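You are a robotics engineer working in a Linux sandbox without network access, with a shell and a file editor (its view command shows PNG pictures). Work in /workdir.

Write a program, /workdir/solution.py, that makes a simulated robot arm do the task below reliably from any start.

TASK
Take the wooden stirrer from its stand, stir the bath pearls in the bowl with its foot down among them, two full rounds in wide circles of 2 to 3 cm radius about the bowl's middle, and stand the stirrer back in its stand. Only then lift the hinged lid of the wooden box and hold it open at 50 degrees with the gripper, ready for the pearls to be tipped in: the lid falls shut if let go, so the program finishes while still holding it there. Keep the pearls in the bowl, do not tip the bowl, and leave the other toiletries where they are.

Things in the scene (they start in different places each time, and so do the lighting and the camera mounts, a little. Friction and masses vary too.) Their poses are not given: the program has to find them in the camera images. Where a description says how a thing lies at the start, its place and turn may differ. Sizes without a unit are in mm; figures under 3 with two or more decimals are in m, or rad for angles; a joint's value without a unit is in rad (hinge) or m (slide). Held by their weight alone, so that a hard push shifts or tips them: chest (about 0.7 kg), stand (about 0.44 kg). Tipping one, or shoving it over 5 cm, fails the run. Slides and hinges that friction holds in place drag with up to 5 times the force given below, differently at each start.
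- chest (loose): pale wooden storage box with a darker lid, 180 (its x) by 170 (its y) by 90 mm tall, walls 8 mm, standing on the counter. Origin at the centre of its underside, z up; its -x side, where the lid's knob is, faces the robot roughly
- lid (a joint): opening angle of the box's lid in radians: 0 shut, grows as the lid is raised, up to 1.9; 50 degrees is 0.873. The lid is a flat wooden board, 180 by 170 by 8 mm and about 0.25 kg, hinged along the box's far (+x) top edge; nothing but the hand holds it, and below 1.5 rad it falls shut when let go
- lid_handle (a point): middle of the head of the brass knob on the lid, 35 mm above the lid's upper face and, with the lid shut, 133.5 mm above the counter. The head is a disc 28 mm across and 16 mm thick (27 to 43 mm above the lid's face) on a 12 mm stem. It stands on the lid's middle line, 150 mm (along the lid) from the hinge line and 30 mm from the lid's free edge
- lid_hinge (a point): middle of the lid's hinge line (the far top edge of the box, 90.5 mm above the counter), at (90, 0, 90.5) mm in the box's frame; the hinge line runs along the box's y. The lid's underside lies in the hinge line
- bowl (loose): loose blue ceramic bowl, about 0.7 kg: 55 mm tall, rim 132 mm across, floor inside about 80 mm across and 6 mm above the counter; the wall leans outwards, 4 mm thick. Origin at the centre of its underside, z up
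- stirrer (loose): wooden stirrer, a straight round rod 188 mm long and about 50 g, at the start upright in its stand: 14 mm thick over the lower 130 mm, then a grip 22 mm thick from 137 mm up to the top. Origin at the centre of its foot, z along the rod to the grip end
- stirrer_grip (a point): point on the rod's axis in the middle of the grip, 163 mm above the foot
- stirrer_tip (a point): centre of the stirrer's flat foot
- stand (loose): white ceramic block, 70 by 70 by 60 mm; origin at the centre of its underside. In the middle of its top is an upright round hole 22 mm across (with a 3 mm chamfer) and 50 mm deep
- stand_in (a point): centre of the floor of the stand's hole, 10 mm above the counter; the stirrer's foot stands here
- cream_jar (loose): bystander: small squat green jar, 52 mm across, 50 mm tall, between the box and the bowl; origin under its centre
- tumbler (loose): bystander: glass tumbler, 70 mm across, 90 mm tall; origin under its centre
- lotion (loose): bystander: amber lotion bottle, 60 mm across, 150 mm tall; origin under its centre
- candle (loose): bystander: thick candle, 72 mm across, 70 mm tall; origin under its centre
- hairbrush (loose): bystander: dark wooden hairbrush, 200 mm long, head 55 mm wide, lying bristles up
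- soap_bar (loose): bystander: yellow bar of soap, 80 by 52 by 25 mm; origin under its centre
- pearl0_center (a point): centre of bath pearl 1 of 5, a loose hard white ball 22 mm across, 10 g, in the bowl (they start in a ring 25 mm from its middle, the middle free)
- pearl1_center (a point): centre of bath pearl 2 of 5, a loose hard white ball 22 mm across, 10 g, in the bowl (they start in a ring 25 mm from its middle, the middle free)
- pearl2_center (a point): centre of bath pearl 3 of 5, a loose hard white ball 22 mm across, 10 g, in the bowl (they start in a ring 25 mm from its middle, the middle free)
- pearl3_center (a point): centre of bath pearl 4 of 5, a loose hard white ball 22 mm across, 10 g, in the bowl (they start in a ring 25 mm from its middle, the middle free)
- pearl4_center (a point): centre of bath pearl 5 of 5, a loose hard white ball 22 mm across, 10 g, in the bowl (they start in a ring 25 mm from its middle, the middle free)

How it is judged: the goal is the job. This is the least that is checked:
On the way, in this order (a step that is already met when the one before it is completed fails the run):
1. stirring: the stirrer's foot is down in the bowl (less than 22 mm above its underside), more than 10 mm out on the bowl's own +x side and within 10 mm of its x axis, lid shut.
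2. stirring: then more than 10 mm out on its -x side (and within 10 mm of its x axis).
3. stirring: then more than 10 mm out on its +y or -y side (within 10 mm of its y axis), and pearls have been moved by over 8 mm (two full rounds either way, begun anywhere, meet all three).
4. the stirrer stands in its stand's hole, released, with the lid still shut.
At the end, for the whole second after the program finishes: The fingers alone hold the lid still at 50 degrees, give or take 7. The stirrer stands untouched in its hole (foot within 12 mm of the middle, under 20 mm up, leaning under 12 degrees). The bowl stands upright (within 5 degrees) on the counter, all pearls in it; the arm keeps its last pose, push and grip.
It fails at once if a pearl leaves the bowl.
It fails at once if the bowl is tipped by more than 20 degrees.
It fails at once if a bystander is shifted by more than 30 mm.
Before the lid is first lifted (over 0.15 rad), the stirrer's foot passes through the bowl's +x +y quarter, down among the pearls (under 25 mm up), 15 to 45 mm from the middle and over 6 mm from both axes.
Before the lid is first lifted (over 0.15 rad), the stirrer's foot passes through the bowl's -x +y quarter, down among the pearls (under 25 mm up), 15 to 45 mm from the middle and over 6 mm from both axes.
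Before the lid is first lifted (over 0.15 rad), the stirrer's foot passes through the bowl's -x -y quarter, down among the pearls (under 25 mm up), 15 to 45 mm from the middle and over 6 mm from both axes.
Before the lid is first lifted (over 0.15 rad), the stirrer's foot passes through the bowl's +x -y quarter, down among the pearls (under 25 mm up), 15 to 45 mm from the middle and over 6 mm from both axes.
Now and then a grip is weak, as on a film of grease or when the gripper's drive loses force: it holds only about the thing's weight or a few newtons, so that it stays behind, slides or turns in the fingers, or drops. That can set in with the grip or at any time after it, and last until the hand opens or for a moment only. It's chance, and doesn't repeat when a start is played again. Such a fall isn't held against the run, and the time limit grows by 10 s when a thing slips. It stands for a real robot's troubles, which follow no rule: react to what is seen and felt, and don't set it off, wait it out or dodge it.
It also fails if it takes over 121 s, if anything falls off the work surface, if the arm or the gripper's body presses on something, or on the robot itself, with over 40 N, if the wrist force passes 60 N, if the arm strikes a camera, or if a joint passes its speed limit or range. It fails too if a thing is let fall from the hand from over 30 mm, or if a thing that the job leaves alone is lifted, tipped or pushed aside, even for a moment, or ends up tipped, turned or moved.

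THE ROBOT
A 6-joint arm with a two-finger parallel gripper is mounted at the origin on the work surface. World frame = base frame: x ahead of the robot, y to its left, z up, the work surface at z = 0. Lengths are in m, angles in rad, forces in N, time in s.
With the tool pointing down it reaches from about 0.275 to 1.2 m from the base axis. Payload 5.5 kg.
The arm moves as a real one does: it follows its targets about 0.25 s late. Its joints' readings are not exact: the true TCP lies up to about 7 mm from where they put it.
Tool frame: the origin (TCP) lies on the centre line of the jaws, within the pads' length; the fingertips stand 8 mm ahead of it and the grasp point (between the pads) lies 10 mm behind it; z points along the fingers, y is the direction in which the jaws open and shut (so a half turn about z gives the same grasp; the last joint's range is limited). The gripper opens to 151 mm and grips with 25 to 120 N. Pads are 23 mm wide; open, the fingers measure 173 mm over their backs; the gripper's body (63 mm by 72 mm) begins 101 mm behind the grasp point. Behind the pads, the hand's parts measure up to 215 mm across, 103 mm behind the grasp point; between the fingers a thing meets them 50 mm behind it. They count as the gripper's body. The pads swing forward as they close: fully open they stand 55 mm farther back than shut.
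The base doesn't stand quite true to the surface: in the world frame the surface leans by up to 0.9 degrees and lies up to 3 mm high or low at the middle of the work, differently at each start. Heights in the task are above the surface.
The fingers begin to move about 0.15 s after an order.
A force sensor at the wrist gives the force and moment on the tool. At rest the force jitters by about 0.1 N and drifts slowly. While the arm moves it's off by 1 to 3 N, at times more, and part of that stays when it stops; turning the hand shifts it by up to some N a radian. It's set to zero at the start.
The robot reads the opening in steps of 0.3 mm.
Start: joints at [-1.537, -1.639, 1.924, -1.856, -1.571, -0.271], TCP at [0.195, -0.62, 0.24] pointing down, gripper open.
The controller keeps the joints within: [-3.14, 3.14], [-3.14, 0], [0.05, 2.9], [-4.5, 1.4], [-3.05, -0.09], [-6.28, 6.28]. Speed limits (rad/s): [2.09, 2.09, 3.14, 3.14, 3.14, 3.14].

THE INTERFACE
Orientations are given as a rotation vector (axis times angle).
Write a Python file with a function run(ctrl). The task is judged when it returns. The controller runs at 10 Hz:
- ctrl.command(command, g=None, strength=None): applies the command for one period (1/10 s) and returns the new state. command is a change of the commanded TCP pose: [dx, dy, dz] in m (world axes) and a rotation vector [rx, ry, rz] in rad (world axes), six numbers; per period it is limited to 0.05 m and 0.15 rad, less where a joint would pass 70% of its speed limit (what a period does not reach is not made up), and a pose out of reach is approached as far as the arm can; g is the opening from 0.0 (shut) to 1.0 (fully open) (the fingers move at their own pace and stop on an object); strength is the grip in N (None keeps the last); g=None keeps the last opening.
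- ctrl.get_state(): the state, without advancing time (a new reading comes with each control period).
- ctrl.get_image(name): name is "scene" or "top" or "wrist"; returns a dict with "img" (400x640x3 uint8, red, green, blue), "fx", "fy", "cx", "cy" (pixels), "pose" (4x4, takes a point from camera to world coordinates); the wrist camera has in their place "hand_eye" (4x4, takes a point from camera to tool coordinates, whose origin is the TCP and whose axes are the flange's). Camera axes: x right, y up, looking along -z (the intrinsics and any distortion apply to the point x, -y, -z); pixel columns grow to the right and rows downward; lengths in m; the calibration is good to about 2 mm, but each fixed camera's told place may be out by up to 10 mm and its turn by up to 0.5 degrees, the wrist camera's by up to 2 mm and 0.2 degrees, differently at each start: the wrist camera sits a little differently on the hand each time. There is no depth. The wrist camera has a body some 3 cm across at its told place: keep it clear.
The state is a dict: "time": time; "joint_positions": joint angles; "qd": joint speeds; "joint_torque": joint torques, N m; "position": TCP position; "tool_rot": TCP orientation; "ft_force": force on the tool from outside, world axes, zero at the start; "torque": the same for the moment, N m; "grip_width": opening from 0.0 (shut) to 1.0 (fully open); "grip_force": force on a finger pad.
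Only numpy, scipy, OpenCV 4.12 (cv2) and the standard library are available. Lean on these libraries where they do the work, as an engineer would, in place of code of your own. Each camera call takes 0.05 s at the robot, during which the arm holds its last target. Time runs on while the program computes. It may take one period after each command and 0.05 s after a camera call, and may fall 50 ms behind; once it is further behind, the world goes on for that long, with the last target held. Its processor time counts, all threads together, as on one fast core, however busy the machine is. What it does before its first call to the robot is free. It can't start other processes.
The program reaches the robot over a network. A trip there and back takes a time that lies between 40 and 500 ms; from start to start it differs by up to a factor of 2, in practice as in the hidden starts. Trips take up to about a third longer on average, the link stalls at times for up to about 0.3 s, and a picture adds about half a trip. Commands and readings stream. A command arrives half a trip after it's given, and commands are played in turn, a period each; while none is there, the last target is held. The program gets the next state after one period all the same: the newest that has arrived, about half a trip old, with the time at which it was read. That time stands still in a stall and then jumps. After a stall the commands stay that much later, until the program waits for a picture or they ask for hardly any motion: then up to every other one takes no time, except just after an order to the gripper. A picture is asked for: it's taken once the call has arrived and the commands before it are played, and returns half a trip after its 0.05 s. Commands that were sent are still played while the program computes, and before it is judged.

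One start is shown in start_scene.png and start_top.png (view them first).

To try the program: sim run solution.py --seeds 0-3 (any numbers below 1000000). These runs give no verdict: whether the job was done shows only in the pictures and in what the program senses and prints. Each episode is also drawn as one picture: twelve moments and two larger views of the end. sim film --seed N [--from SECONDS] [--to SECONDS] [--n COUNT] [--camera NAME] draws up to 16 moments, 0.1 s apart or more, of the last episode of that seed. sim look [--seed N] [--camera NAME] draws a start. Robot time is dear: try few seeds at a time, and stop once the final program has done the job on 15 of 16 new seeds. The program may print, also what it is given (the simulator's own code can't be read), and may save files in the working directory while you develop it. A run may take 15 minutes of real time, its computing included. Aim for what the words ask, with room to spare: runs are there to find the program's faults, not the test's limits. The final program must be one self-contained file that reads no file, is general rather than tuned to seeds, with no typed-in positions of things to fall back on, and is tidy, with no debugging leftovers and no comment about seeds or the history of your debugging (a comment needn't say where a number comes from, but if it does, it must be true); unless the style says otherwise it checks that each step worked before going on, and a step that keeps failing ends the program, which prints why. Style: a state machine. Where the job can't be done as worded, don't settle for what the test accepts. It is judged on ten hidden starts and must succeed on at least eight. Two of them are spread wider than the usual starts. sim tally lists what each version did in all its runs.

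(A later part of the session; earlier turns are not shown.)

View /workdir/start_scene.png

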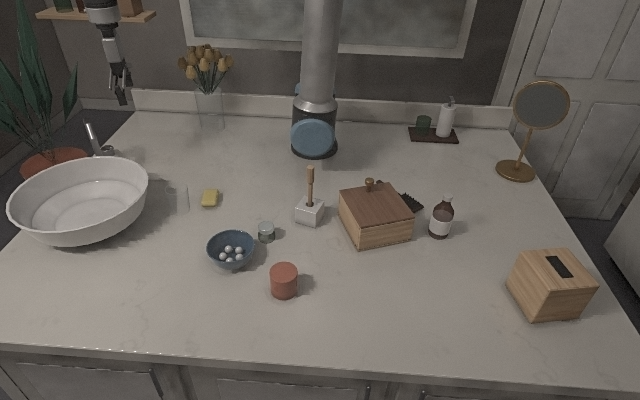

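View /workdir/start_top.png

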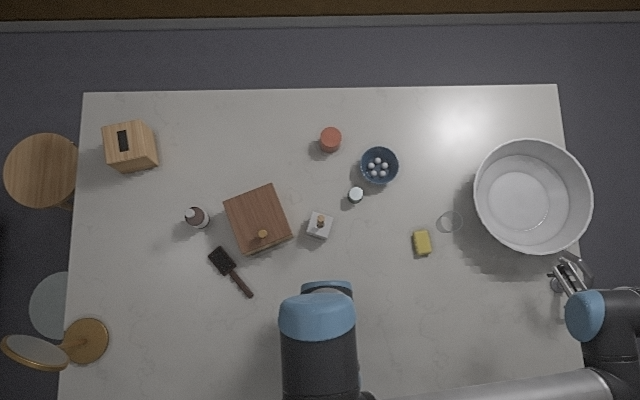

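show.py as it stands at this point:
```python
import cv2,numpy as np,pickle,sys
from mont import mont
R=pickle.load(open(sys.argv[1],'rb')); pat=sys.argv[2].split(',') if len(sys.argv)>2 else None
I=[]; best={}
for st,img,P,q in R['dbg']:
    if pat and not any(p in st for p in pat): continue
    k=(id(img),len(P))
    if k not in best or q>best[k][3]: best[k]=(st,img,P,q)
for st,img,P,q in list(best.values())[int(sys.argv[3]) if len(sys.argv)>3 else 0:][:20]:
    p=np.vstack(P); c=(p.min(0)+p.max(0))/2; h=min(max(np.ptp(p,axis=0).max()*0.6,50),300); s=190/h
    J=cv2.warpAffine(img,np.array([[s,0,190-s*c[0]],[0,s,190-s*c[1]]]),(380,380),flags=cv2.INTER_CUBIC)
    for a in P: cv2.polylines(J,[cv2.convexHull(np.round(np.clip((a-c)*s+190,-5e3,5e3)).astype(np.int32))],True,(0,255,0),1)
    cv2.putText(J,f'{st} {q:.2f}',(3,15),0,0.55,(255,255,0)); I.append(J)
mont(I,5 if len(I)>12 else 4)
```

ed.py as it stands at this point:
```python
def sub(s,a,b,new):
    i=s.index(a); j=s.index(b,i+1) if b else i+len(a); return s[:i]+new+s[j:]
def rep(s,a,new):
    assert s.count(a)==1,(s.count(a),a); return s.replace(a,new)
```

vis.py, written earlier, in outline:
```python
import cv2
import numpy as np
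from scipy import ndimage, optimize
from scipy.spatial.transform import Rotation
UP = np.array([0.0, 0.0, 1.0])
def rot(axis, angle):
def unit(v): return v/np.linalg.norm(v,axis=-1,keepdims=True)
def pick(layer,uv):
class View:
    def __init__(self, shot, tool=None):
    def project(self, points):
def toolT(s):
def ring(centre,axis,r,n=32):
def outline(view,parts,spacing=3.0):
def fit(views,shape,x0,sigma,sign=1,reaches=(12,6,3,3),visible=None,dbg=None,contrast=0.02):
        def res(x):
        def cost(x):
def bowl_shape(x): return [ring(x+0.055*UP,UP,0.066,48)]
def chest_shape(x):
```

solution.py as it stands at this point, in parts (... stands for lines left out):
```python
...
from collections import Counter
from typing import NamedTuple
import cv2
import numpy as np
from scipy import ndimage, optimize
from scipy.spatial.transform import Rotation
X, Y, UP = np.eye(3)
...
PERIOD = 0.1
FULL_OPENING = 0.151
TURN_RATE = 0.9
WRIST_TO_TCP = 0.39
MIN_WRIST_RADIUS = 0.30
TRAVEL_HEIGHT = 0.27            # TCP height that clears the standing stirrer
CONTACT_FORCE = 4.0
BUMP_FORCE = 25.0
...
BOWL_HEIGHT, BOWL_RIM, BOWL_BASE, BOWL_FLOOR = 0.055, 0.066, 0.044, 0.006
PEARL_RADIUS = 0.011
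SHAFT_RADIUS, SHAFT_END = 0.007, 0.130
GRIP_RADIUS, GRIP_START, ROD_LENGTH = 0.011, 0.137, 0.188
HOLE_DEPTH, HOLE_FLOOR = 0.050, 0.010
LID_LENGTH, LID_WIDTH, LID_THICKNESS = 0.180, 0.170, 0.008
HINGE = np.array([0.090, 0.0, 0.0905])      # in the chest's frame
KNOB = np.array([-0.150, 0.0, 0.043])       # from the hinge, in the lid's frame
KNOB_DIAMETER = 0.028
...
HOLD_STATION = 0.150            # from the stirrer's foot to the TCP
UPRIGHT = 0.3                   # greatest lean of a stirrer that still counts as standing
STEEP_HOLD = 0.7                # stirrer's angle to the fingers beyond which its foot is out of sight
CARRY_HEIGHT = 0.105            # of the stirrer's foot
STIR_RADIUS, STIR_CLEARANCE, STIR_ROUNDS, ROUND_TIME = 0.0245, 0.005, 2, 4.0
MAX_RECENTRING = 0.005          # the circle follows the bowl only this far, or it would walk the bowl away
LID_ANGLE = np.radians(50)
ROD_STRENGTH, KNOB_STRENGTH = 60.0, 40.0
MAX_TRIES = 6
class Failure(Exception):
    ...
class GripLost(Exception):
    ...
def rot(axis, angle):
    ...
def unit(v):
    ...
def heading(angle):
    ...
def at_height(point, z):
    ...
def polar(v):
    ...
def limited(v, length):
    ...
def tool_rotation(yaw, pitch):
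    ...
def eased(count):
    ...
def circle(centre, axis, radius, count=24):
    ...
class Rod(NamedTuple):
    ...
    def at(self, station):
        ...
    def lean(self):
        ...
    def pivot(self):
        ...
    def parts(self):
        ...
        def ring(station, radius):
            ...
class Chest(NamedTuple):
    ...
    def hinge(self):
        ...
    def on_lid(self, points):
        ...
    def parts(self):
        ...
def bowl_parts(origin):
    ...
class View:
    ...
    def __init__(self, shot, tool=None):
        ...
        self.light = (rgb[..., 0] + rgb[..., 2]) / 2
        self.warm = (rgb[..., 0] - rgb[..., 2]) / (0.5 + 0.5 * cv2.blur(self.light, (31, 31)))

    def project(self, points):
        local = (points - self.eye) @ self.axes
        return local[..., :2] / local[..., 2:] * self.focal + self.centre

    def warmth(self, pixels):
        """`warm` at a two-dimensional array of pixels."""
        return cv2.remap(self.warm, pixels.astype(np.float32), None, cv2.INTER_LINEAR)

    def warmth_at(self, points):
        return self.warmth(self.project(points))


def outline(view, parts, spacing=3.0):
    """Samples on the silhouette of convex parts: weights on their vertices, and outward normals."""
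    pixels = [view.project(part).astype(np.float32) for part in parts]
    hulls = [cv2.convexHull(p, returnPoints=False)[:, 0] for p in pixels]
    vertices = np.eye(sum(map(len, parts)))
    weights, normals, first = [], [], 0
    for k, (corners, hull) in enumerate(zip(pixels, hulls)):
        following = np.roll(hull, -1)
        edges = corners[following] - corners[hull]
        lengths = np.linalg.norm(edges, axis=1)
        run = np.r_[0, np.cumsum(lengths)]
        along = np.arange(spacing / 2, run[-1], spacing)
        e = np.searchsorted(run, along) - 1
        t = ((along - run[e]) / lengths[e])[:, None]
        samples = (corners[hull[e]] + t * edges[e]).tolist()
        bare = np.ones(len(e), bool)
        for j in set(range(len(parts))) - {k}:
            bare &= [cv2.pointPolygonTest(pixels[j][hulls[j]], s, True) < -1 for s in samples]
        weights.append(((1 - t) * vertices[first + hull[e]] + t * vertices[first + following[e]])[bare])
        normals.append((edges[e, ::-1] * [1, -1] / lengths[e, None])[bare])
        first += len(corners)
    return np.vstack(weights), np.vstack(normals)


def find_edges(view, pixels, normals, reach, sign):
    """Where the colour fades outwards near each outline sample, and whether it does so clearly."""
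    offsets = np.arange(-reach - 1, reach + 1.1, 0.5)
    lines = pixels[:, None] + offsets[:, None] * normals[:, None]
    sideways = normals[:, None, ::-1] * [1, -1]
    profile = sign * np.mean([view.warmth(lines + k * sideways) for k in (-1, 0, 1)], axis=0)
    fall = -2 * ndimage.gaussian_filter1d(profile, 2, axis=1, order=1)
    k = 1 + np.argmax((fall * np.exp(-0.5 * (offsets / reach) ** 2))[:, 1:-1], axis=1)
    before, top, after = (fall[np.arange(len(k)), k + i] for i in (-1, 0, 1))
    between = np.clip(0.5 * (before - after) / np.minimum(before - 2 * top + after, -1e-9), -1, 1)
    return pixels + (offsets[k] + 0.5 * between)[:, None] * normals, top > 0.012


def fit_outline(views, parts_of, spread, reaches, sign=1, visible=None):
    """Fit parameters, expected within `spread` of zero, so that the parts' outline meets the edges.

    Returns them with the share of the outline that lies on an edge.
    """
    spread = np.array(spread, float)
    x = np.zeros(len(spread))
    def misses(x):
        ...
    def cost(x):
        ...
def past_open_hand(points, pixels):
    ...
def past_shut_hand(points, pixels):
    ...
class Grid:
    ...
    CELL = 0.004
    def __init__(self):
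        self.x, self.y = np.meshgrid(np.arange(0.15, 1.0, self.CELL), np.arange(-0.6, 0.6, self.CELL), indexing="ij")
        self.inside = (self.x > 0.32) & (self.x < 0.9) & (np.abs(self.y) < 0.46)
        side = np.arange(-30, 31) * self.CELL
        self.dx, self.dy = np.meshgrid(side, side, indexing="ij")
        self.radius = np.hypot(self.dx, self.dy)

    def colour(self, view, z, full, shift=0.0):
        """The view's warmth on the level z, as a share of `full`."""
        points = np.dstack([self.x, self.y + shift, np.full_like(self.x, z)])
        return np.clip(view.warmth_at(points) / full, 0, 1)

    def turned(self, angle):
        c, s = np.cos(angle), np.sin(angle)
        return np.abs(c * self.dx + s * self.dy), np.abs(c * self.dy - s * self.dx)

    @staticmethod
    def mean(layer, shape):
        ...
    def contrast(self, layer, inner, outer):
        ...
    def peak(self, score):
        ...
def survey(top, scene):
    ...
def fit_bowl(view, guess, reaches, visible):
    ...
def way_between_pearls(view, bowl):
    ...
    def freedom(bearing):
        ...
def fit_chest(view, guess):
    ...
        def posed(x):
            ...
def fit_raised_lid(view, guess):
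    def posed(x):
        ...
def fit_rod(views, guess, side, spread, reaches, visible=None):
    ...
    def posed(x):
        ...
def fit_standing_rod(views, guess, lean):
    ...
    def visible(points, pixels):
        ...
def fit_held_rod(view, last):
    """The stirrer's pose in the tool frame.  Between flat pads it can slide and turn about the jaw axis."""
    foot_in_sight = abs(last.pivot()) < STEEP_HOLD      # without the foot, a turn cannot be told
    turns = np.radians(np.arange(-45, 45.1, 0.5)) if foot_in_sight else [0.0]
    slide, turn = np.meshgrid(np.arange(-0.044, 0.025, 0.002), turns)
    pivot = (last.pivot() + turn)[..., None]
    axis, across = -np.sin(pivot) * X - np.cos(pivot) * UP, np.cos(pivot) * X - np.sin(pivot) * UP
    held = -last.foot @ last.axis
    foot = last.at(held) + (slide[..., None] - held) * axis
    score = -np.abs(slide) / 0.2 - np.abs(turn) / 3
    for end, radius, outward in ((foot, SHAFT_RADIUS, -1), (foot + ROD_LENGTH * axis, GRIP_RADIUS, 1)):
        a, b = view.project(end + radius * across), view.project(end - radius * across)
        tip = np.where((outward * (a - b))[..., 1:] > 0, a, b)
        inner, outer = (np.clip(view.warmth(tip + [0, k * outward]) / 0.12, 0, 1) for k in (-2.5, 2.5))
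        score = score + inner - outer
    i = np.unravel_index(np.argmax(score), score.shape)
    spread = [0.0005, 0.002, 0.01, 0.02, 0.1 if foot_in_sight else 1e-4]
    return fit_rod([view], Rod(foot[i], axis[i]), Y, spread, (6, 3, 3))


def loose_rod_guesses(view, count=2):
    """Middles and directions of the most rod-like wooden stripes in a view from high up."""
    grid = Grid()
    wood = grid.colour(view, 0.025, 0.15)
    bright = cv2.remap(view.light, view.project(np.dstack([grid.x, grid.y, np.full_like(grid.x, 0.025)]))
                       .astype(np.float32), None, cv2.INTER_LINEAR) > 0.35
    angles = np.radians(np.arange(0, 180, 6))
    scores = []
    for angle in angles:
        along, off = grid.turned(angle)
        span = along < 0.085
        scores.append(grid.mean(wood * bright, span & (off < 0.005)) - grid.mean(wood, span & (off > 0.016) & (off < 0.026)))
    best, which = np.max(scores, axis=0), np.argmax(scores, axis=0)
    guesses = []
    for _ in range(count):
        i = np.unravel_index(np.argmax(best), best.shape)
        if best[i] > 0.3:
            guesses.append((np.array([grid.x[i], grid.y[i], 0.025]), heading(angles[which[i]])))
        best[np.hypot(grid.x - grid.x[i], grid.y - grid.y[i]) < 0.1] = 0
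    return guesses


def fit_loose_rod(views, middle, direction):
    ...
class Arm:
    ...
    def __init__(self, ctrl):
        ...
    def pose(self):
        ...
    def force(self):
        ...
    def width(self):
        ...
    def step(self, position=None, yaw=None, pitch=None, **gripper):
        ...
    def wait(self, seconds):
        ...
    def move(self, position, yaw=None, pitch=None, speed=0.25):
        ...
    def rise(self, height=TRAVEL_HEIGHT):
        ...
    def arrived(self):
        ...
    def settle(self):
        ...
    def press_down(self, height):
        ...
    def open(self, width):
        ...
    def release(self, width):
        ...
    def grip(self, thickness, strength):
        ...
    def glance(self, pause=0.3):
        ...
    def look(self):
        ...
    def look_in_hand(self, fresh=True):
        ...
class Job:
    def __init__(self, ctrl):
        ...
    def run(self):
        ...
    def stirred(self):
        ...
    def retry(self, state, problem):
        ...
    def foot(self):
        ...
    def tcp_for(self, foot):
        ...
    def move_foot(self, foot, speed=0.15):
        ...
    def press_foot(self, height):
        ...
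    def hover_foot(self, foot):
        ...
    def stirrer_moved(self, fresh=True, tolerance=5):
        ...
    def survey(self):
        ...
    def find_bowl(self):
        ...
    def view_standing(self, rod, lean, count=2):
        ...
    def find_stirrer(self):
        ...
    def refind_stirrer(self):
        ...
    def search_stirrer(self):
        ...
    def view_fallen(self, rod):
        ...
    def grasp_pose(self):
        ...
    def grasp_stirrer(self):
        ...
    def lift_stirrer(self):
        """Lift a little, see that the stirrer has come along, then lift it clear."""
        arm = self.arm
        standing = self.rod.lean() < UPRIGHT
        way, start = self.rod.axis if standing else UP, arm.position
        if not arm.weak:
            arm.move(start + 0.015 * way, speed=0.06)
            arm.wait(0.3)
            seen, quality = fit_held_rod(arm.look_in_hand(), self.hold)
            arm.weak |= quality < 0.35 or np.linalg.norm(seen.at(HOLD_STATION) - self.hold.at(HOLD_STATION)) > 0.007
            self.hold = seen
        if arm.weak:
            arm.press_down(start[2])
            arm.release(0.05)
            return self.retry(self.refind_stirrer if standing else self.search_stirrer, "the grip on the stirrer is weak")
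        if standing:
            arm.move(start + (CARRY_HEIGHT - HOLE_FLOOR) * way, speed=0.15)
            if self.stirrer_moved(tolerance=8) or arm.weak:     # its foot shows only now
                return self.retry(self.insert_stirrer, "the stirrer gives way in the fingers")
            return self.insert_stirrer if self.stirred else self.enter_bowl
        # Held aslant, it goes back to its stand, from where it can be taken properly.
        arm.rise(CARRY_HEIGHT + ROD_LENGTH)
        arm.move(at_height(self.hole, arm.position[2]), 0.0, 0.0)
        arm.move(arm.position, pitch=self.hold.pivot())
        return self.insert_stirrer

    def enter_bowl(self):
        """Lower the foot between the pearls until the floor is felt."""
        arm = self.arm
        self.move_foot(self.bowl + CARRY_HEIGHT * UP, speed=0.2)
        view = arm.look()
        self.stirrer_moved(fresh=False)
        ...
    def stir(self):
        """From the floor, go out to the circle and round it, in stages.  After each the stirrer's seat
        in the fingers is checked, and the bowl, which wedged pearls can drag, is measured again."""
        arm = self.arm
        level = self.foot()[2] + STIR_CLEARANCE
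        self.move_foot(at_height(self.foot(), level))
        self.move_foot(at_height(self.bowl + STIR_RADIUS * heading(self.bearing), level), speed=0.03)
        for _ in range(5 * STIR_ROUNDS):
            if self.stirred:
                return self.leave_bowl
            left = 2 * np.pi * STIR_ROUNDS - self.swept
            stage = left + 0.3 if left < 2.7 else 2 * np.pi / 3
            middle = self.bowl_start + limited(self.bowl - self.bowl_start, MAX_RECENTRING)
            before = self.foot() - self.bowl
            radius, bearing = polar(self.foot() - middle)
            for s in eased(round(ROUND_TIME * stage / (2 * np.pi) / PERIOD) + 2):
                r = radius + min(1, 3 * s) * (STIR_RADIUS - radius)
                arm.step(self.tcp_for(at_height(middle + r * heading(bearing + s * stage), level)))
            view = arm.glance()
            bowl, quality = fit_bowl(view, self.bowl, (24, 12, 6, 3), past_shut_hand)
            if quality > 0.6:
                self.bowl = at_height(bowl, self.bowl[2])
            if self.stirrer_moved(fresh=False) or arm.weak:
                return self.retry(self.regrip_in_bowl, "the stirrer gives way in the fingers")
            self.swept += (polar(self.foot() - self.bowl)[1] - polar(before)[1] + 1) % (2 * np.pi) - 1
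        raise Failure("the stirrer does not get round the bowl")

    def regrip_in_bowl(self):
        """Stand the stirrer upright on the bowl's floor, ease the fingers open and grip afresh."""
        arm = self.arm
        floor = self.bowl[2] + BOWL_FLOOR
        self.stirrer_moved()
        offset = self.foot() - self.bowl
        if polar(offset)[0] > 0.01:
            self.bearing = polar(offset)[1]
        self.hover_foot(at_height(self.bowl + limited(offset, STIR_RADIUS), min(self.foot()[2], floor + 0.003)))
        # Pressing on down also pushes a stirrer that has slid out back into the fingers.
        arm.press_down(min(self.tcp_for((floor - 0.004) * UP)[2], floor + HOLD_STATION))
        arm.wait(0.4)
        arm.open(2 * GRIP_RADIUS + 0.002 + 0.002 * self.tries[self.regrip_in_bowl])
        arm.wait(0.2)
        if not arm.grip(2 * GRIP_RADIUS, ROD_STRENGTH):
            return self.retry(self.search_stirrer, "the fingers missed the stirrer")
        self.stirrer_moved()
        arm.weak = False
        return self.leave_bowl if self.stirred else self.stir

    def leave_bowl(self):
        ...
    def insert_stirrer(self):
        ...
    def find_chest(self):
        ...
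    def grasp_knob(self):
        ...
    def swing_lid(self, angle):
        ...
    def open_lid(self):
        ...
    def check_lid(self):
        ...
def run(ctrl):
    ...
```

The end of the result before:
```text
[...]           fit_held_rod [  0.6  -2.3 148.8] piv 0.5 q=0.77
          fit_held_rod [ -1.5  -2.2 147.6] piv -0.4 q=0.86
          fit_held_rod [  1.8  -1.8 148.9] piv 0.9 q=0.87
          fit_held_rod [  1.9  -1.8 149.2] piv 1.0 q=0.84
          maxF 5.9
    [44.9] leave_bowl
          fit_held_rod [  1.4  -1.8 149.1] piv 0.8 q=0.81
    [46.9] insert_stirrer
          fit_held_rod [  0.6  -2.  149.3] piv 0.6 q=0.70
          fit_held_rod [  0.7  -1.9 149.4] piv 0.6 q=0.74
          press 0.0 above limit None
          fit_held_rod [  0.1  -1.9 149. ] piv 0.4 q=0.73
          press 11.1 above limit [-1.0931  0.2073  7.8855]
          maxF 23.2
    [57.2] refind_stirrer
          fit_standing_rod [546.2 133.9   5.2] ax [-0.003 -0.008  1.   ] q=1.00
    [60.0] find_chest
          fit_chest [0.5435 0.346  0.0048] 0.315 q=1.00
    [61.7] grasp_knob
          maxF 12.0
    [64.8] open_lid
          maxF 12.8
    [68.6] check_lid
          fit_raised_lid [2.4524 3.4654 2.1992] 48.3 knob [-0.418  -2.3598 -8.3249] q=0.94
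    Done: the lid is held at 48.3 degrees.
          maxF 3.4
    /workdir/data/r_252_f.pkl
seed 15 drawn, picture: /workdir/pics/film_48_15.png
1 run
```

```bash
cd /workdir; python3 show.py data/r_705_e.pkl find_stirrer,lift,regrip,check,insert; python3 - <<'E'
import pickle,numpy as np,glob
np.set_printoptions(precision=1,suppress=True,linewidth=170)
for f in ['r_286_d','r_705_e','r_252_f','r_460_c','r_977_d']:
    R=pickle.load(open(f'data/{f}.pkl','rb'))
    L=[l[1] for l in R['log'] if l[0] in('open_lid','check_lid')]
    print(f,*[s['ft_force'] for s in L[::6]],L[-1]['ft_force'])
E
```

View /workdir/m.png

View /workdir/pics/film_45_11.png

```text
r_286_d [-3.9 -0.2 11.3] [ 1.1 -0.1 -1. ] [-1.6  0.5 -0.4] [-0.9 -0.2 -0.7] [-1.   0.4 -0.2] [-1.7  0.7  2. ] [-1.8  0.7  2.6] [-1.7  0.4  3.8] [-1.9  0.9  4. ] [-1.8  1.   6.1] [-2.4  0.2  5.9]
r_705_e [-2.1  1.3  8.7] [-0.2  0.2 -1.8] [ 0.1 -0.2 -1.1] [-1.8 -0.7 -0.6] [-0.6 -0.3  0.4] [-1.7 -0.1  0.3] [-1.5 -1.2  2.4] [-0.9 -0.2  1.8] [-0.7 -0.4  1.4]
r_252_f [-4.3 -0.9 11.6] [ 0.3  0.1 -1.4] [-1.1 -1.3 -0.9] [-2.3 -1.8 -1. ] [-1.2 -1.3 -1.2] [-1.4 -0.8  0.4] [-1.  -1.   1.9] [-1.5 -1.2  2.2] [-1.  -1.1  1.8]
r_460_c [-2.3  1.7  9.4] [ 0.9 -0.9 -1.8] [ 0.7  0.9 -1.8] [-0.4  1.1 -2.1] [ 1.2  1.1 -1.4] [-0.1  1.4 -1. ] [ 0.6  1.5 -0.6] [ 0.2  1.3 -0.4] [ 0.6  0.6 -1.5]
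r_977_d [-3.8 -0.2 10.3] [ 0.8  0.1 -2.2] [-1.5 -0.5 -0.8] [-1.  -0.7 -1.2] [-1.8 -1.  -0.6] [-1.7 -1.2 -0.5] [-2.5 -0.4  1.2] [-2.5 -0.1  2.2] [-1.8 -0.2  2.4] [-1.8 -0.2  2.4]
```

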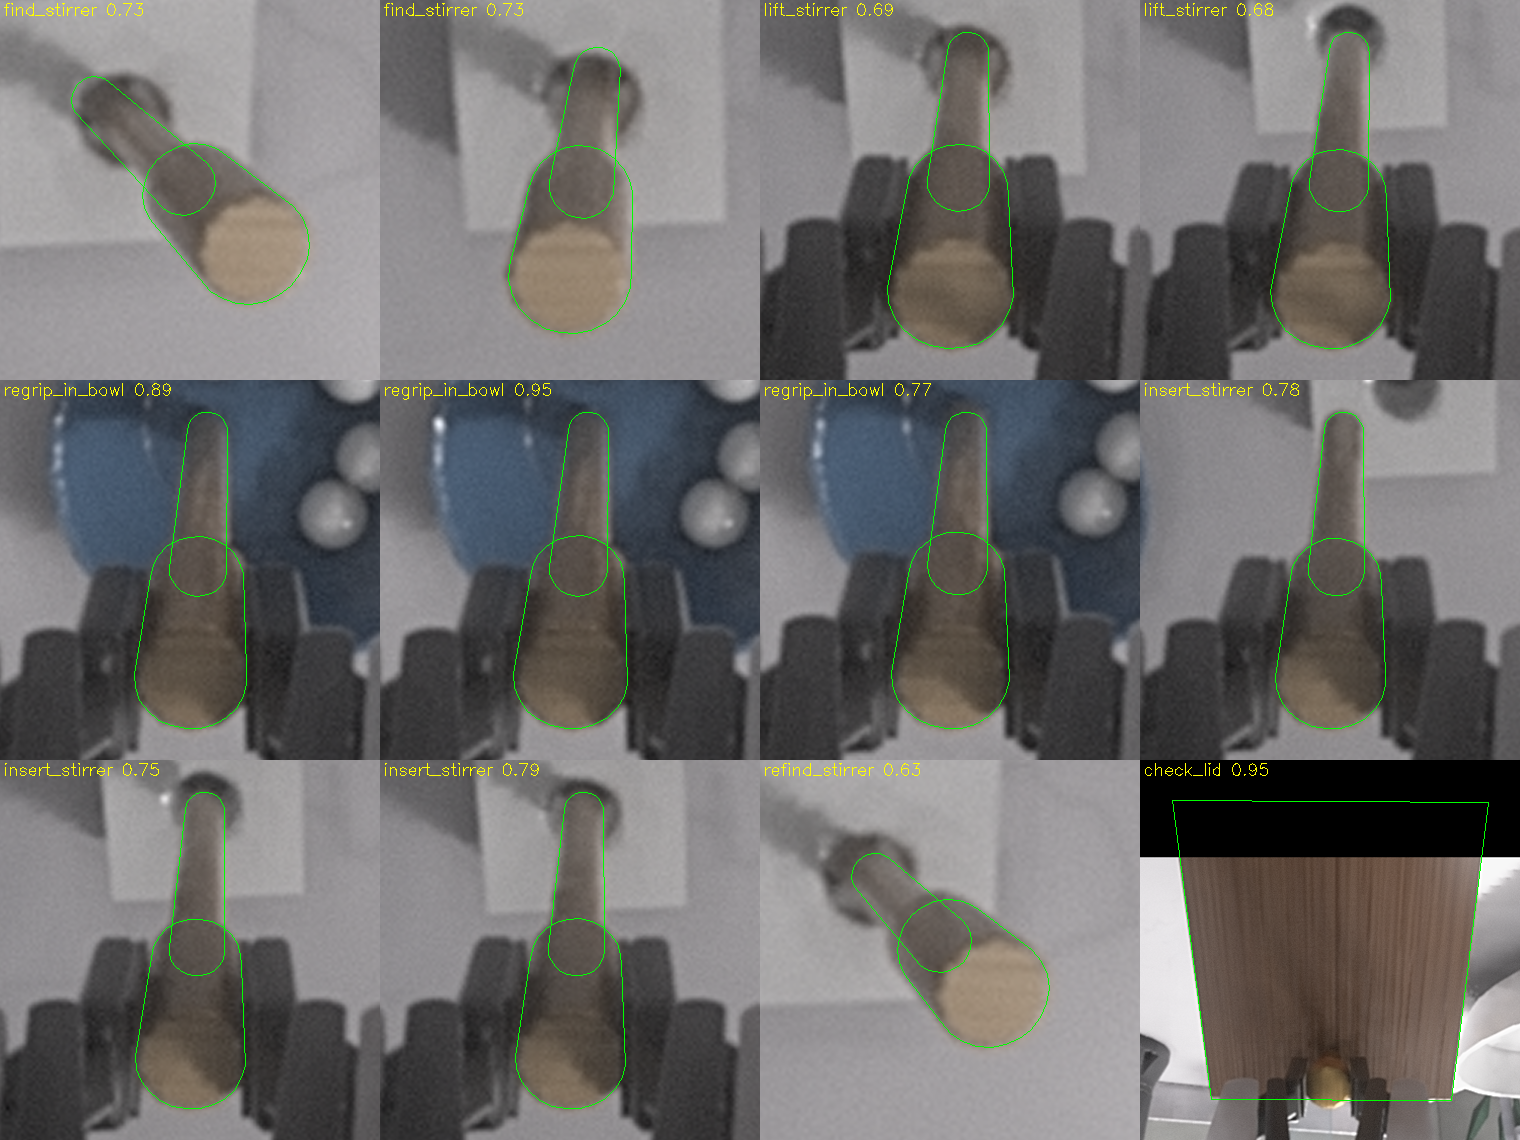

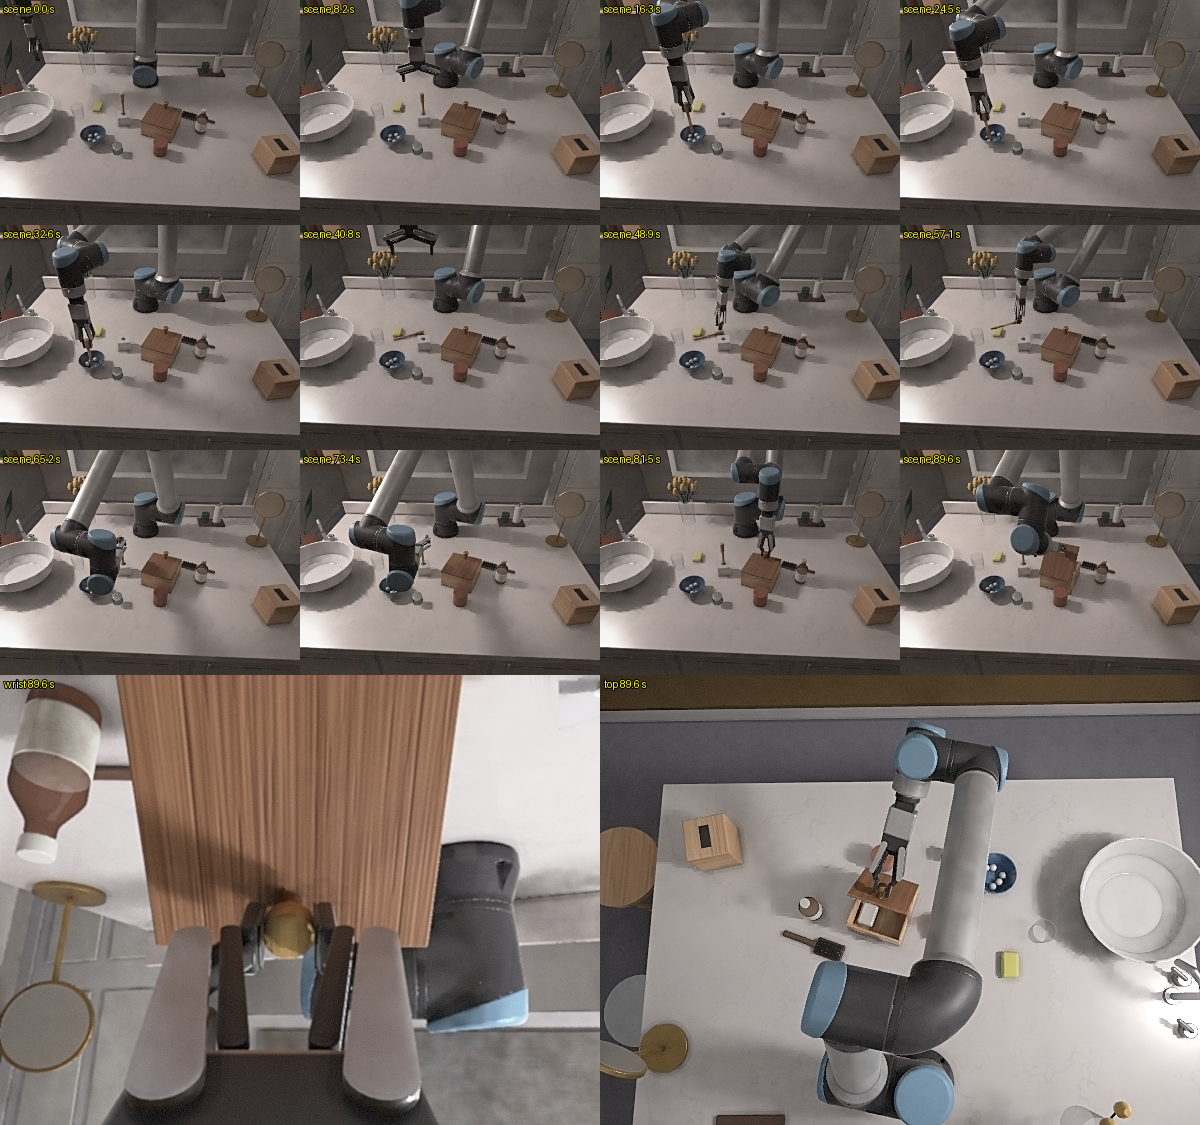

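```bash
cd /workdir; cp solution.py prev.py; python3 - <<'E'
from ed import *
s=open('solution.py').read()
s=sub(s,"def find_edges(","    k = 1 + np.argmax",'''def find_edges(view, pixels, normals, reach, sign):
    """Where the colour fades outwards near each outline sample, and whether it does so clearly.

    Seen at a grazing angle wood looks almost grey, so a step in brightness backs up a faint fade.
    """
    offsets = np.arange(-reach - 1, reach + 1.1, 0.5)
    lines = pixels[:, None] + offsets[:, None] * normals[:, None]
    sideways = normals[:, None, ::-1] * [1, -1]

    def slope(layer):
        profile = np.mean([sample(layer, lines + k * sideways) for k in (-1, 0, 1)], axis=0)
        return 2 * ndimage.gaussian_filter1d(profile, 2, axis=1, order=1)
    fade = -sign * slope(view.warm)
    fall = fade * (1 + np.tanh(np.abs(slope(view.light)) / 0.06))
''')
s=sub(s,"    def warmth(self","def outline(",'''    def warmth_at(self, points):
        return sample(self.warm, self.project(points))


def sample(layer, pixels):
    """An image layer at a two-dimensional array of pixels; zero outside the picture."""
    return cv2.remap(layer, pixels.astype(np.float32), None, cv2.INTER_LINEAR)


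''')
s=rep(s,"view.warmth(tip + [0, k * outward]) / 0.12","sample(view.warm, tip + [0, k * outward]) / 0.12")
s=sub(s,"    bright = cv2.remap","    angles =","    bright = sample(view.light, view.project(grid.level(0.025))) > 0.35\n")
s=sub(s,"    def colour(self","    def turned",'''    def level(self, z):
        return np.dstack([self.x, self.y, np.full_like(self.x, z)])

    def colour(self, view, z, full, shift=0.0):
        """The view's warmth on the level z, as a share of `full`."""
        return np.clip(view.warmth_at(self.level(z) + shift * Y) / full, 0, 1)

''')
open('solution.py','w').write(s)
E
cat > t4.py <<'E'
import solution,prev,pickle,glob,numpy as np
from vis import toolT
np.set_printoptions(precision=1,suppress=True,linewidth=170)
for f in sorted(glob.glob('data/r_*_[b-z].pkl')):
  R=pickle.load(open(f,'rb')); print(f)
  for M in prev,solution:
    S=lambda st:[(im,s) for a,n,im,s in R['shots'] if a==st]
    V=[M.View(im,toolT(s)) for im,s in S('find_stirrer')]
    if len(V)>2: V=[V[-3] if len(V)==4 else V[0],V[-1]]
    r,q=M.fit_standing_rod(V,M.Rod(R['hole'],M.UP),.01); r1,q1=M.fit_standing_rod(V[:1],M.Rod(R['hole'],M.UP),.1)
    H=[M.fit_held_rod(M.View(im,np.eye(4)),M.Rod(np.array([0,0,.15]),-M.UP)) for st in('enter_bowl','leave_bowl','insert_stirrer') for im,s in S(st)]
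    H=[h for h in H if h[1]>.3 and abs(h[0].foot[2]-.15)<.008 and abs(h[0].pivot())<.1]; F=np.array([h[0].foot for h in H])*1e3
    b,qb=M.fit_bowl(M.View(S('find_bowl')[-1][0],toolT(S('find_bowl')[-1][1])),R['bowl'],(30,20,10,4,3),M.past_open_hand)
    print('   ',(r.at(.05)-R['hole'])*1e3,'%.2f %.2f'%(q,q1),'| held',F.mean(0),F.std(0),'%.2f'%min(h[1] for h in H),'| bowl z %.1f'%(b[2]*1e3),qb)
E
python3 t4.py
```

```text
data/r_013_d.pkl
    [ 0.1  0.2 50.1] 1.00 1.00 | held [  1.5  -1.  152.1] [0.  0.  0.1] 0.99 | bowl z 4.6 1.0
    [-0.2 -0.4 50.5] 0.94 1.00 | held [  1.6  -1.1 152.1] [0.1 0.  0. ] 0.96 | bowl z 3.6 1.0
data/r_252_f.pkl
    [ 0.1 -0.1 50. ] 0.98 1.00 | held [  1.   -2.  148.8] [0.4 0.2 1. ] 0.66 | bowl z -2.9 1.0
    [ 0.2 -0.2 50.6] 0.99 0.97 | held [  1.1  -2.1 148.9] [0.3 0.3 0.9] 0.73 | bowl z -4.1 1.0
data/r_286_d.pkl
    [ 0.1  0.4 49.9] 1.00 1.00 | held [  1.3   1.7 151.1] [0.1 0.1 0. ] 0.83 | bowl z -0.6 1.0
    [-0.5  0.5 49.9] 0.98 0.97 | held [  1.5   2.  151.1] [0.1 0.1 0.1] 0.82 | bowl z -1.6 1.0
data/r_386_b.pkl
    [ 0.3  0.2 50.1] 0.94 0.95 | held [ -1.2  -1.1 151.3] [0.6 0.2 0.2] 0.81 | bowl z -0.9 1.0
    [ 0.3  0.1 50.5] 0.95 0.95 | held [ -1.   -1.3 151.5] [0.5 0.2 0.2] 0.88 | bowl z -0.7 1.0
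data/r_460_c.pkl
    [ 0.2  0.1 49.9] 0.93 1.00 | held [ -0.8   1.1 149.7] [0.4 0.2 2.3] 0.81 | bowl z 2.6 1.0
    [ 0.1  0.1 50.6] 0.98 1.00 | held [ -0.6   0.9 149.8] [0.3 0.3 2.2] 0.75 | bowl z 1.5 1.0
data/r_533_c.pkl
    [ 0.2  0.3 50. ] 0.85 0.95 | held [ -0.5   1.6 153.5] [0.5 0.2 0.5] 0.86 | bowl z 0.0 1.0
    [ 0.9 -0.2 50.7] 0.86 0.95 | held [ -0.4   1.4 153.5] [0.5 0.5 0.7] 0.81 | bowl z -1.6 1.0
data/r_682_e.pkl
    [ 0.2  0.1 50.1] 0.95 0.95 | held [ -0.7   0.5 150. ] [0.7 0.2 0.2] 0.86 | bowl z 1.0 1.0
    [ 0.1 -0.  49.9] 0.92 0.95 | held [  0.5   0.4 150.2] [1.4 0.4 0.6] 0.77 | bowl z 0.3 1.0
data/r_705_e.pkl
    [-0.8  0.3 50.1] 0.74 0.74 | held [  1.7   1.1 151.1] [0.1 0.1 0.1] 0.79 | bowl z 0.1 1.0
    [ 0.3 -0.  51.2] 0.85 0.95 | held [  1.9   0.9 151.1] [0.1 0.2 0. ] 0.86 | bowl z -1.4 1.0
data/r_777_b.pkl
    [ 0.1  0.1 50. ] 1.00 1.00 | held [  0.4  -0.5 150.3] [0.4 0.2 0.1] 0.87 | bowl z 2.6 1.0
    [ 0.  -0.3 50.2] 0.99 1.00 | held [  0.6  -0.7 150.1] [0.4 0.4 0.2] 0.87 | bowl z 1.7 1.0
data/r_861_c.pkl
    [ 0.1 -0.4 50. ] 0.98 1.00 | held [ -0.2   0.7 152. ] [5.5 0.3 2.1] 0.35 | bowl z 3.2 1.0
    [-0.1 -0.2 48.6] 0.96 1.00 | held [  1.2   0.6 151.9] [6.3 0.4 1.6] 0.38 | bowl z 2.5 1.0
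data/r_955_f.pkl
    [-0.6  0.2 50.2] 0.94 1.00 | held [  1.3  -0.  150.7] [0.4 0.1 0.1] 0.86 | bowl z 0.1 1.0
    [-0.6  0.5 50.7] 0.90 0.98 | held [  1.6  -0.2 151. ] [0.4 0.4 0.1] 0.84 | bowl z -0.1 1.0
data/r_977_d.pkl
    [ 0.4  0.  49.8] 0.98 0.97 | held [ -1.4  -1.  148.8] [0.5 0.2 0.2] 0.90 | bowl z 0.8 1.0
    [ 0.6 -0.1 49.8] 0.96 0.95 | held [ -1.   -1.2 148.4] [0.5 0.3 0.3] 0.85 | bowl z 0.1 0.991869918699187
```

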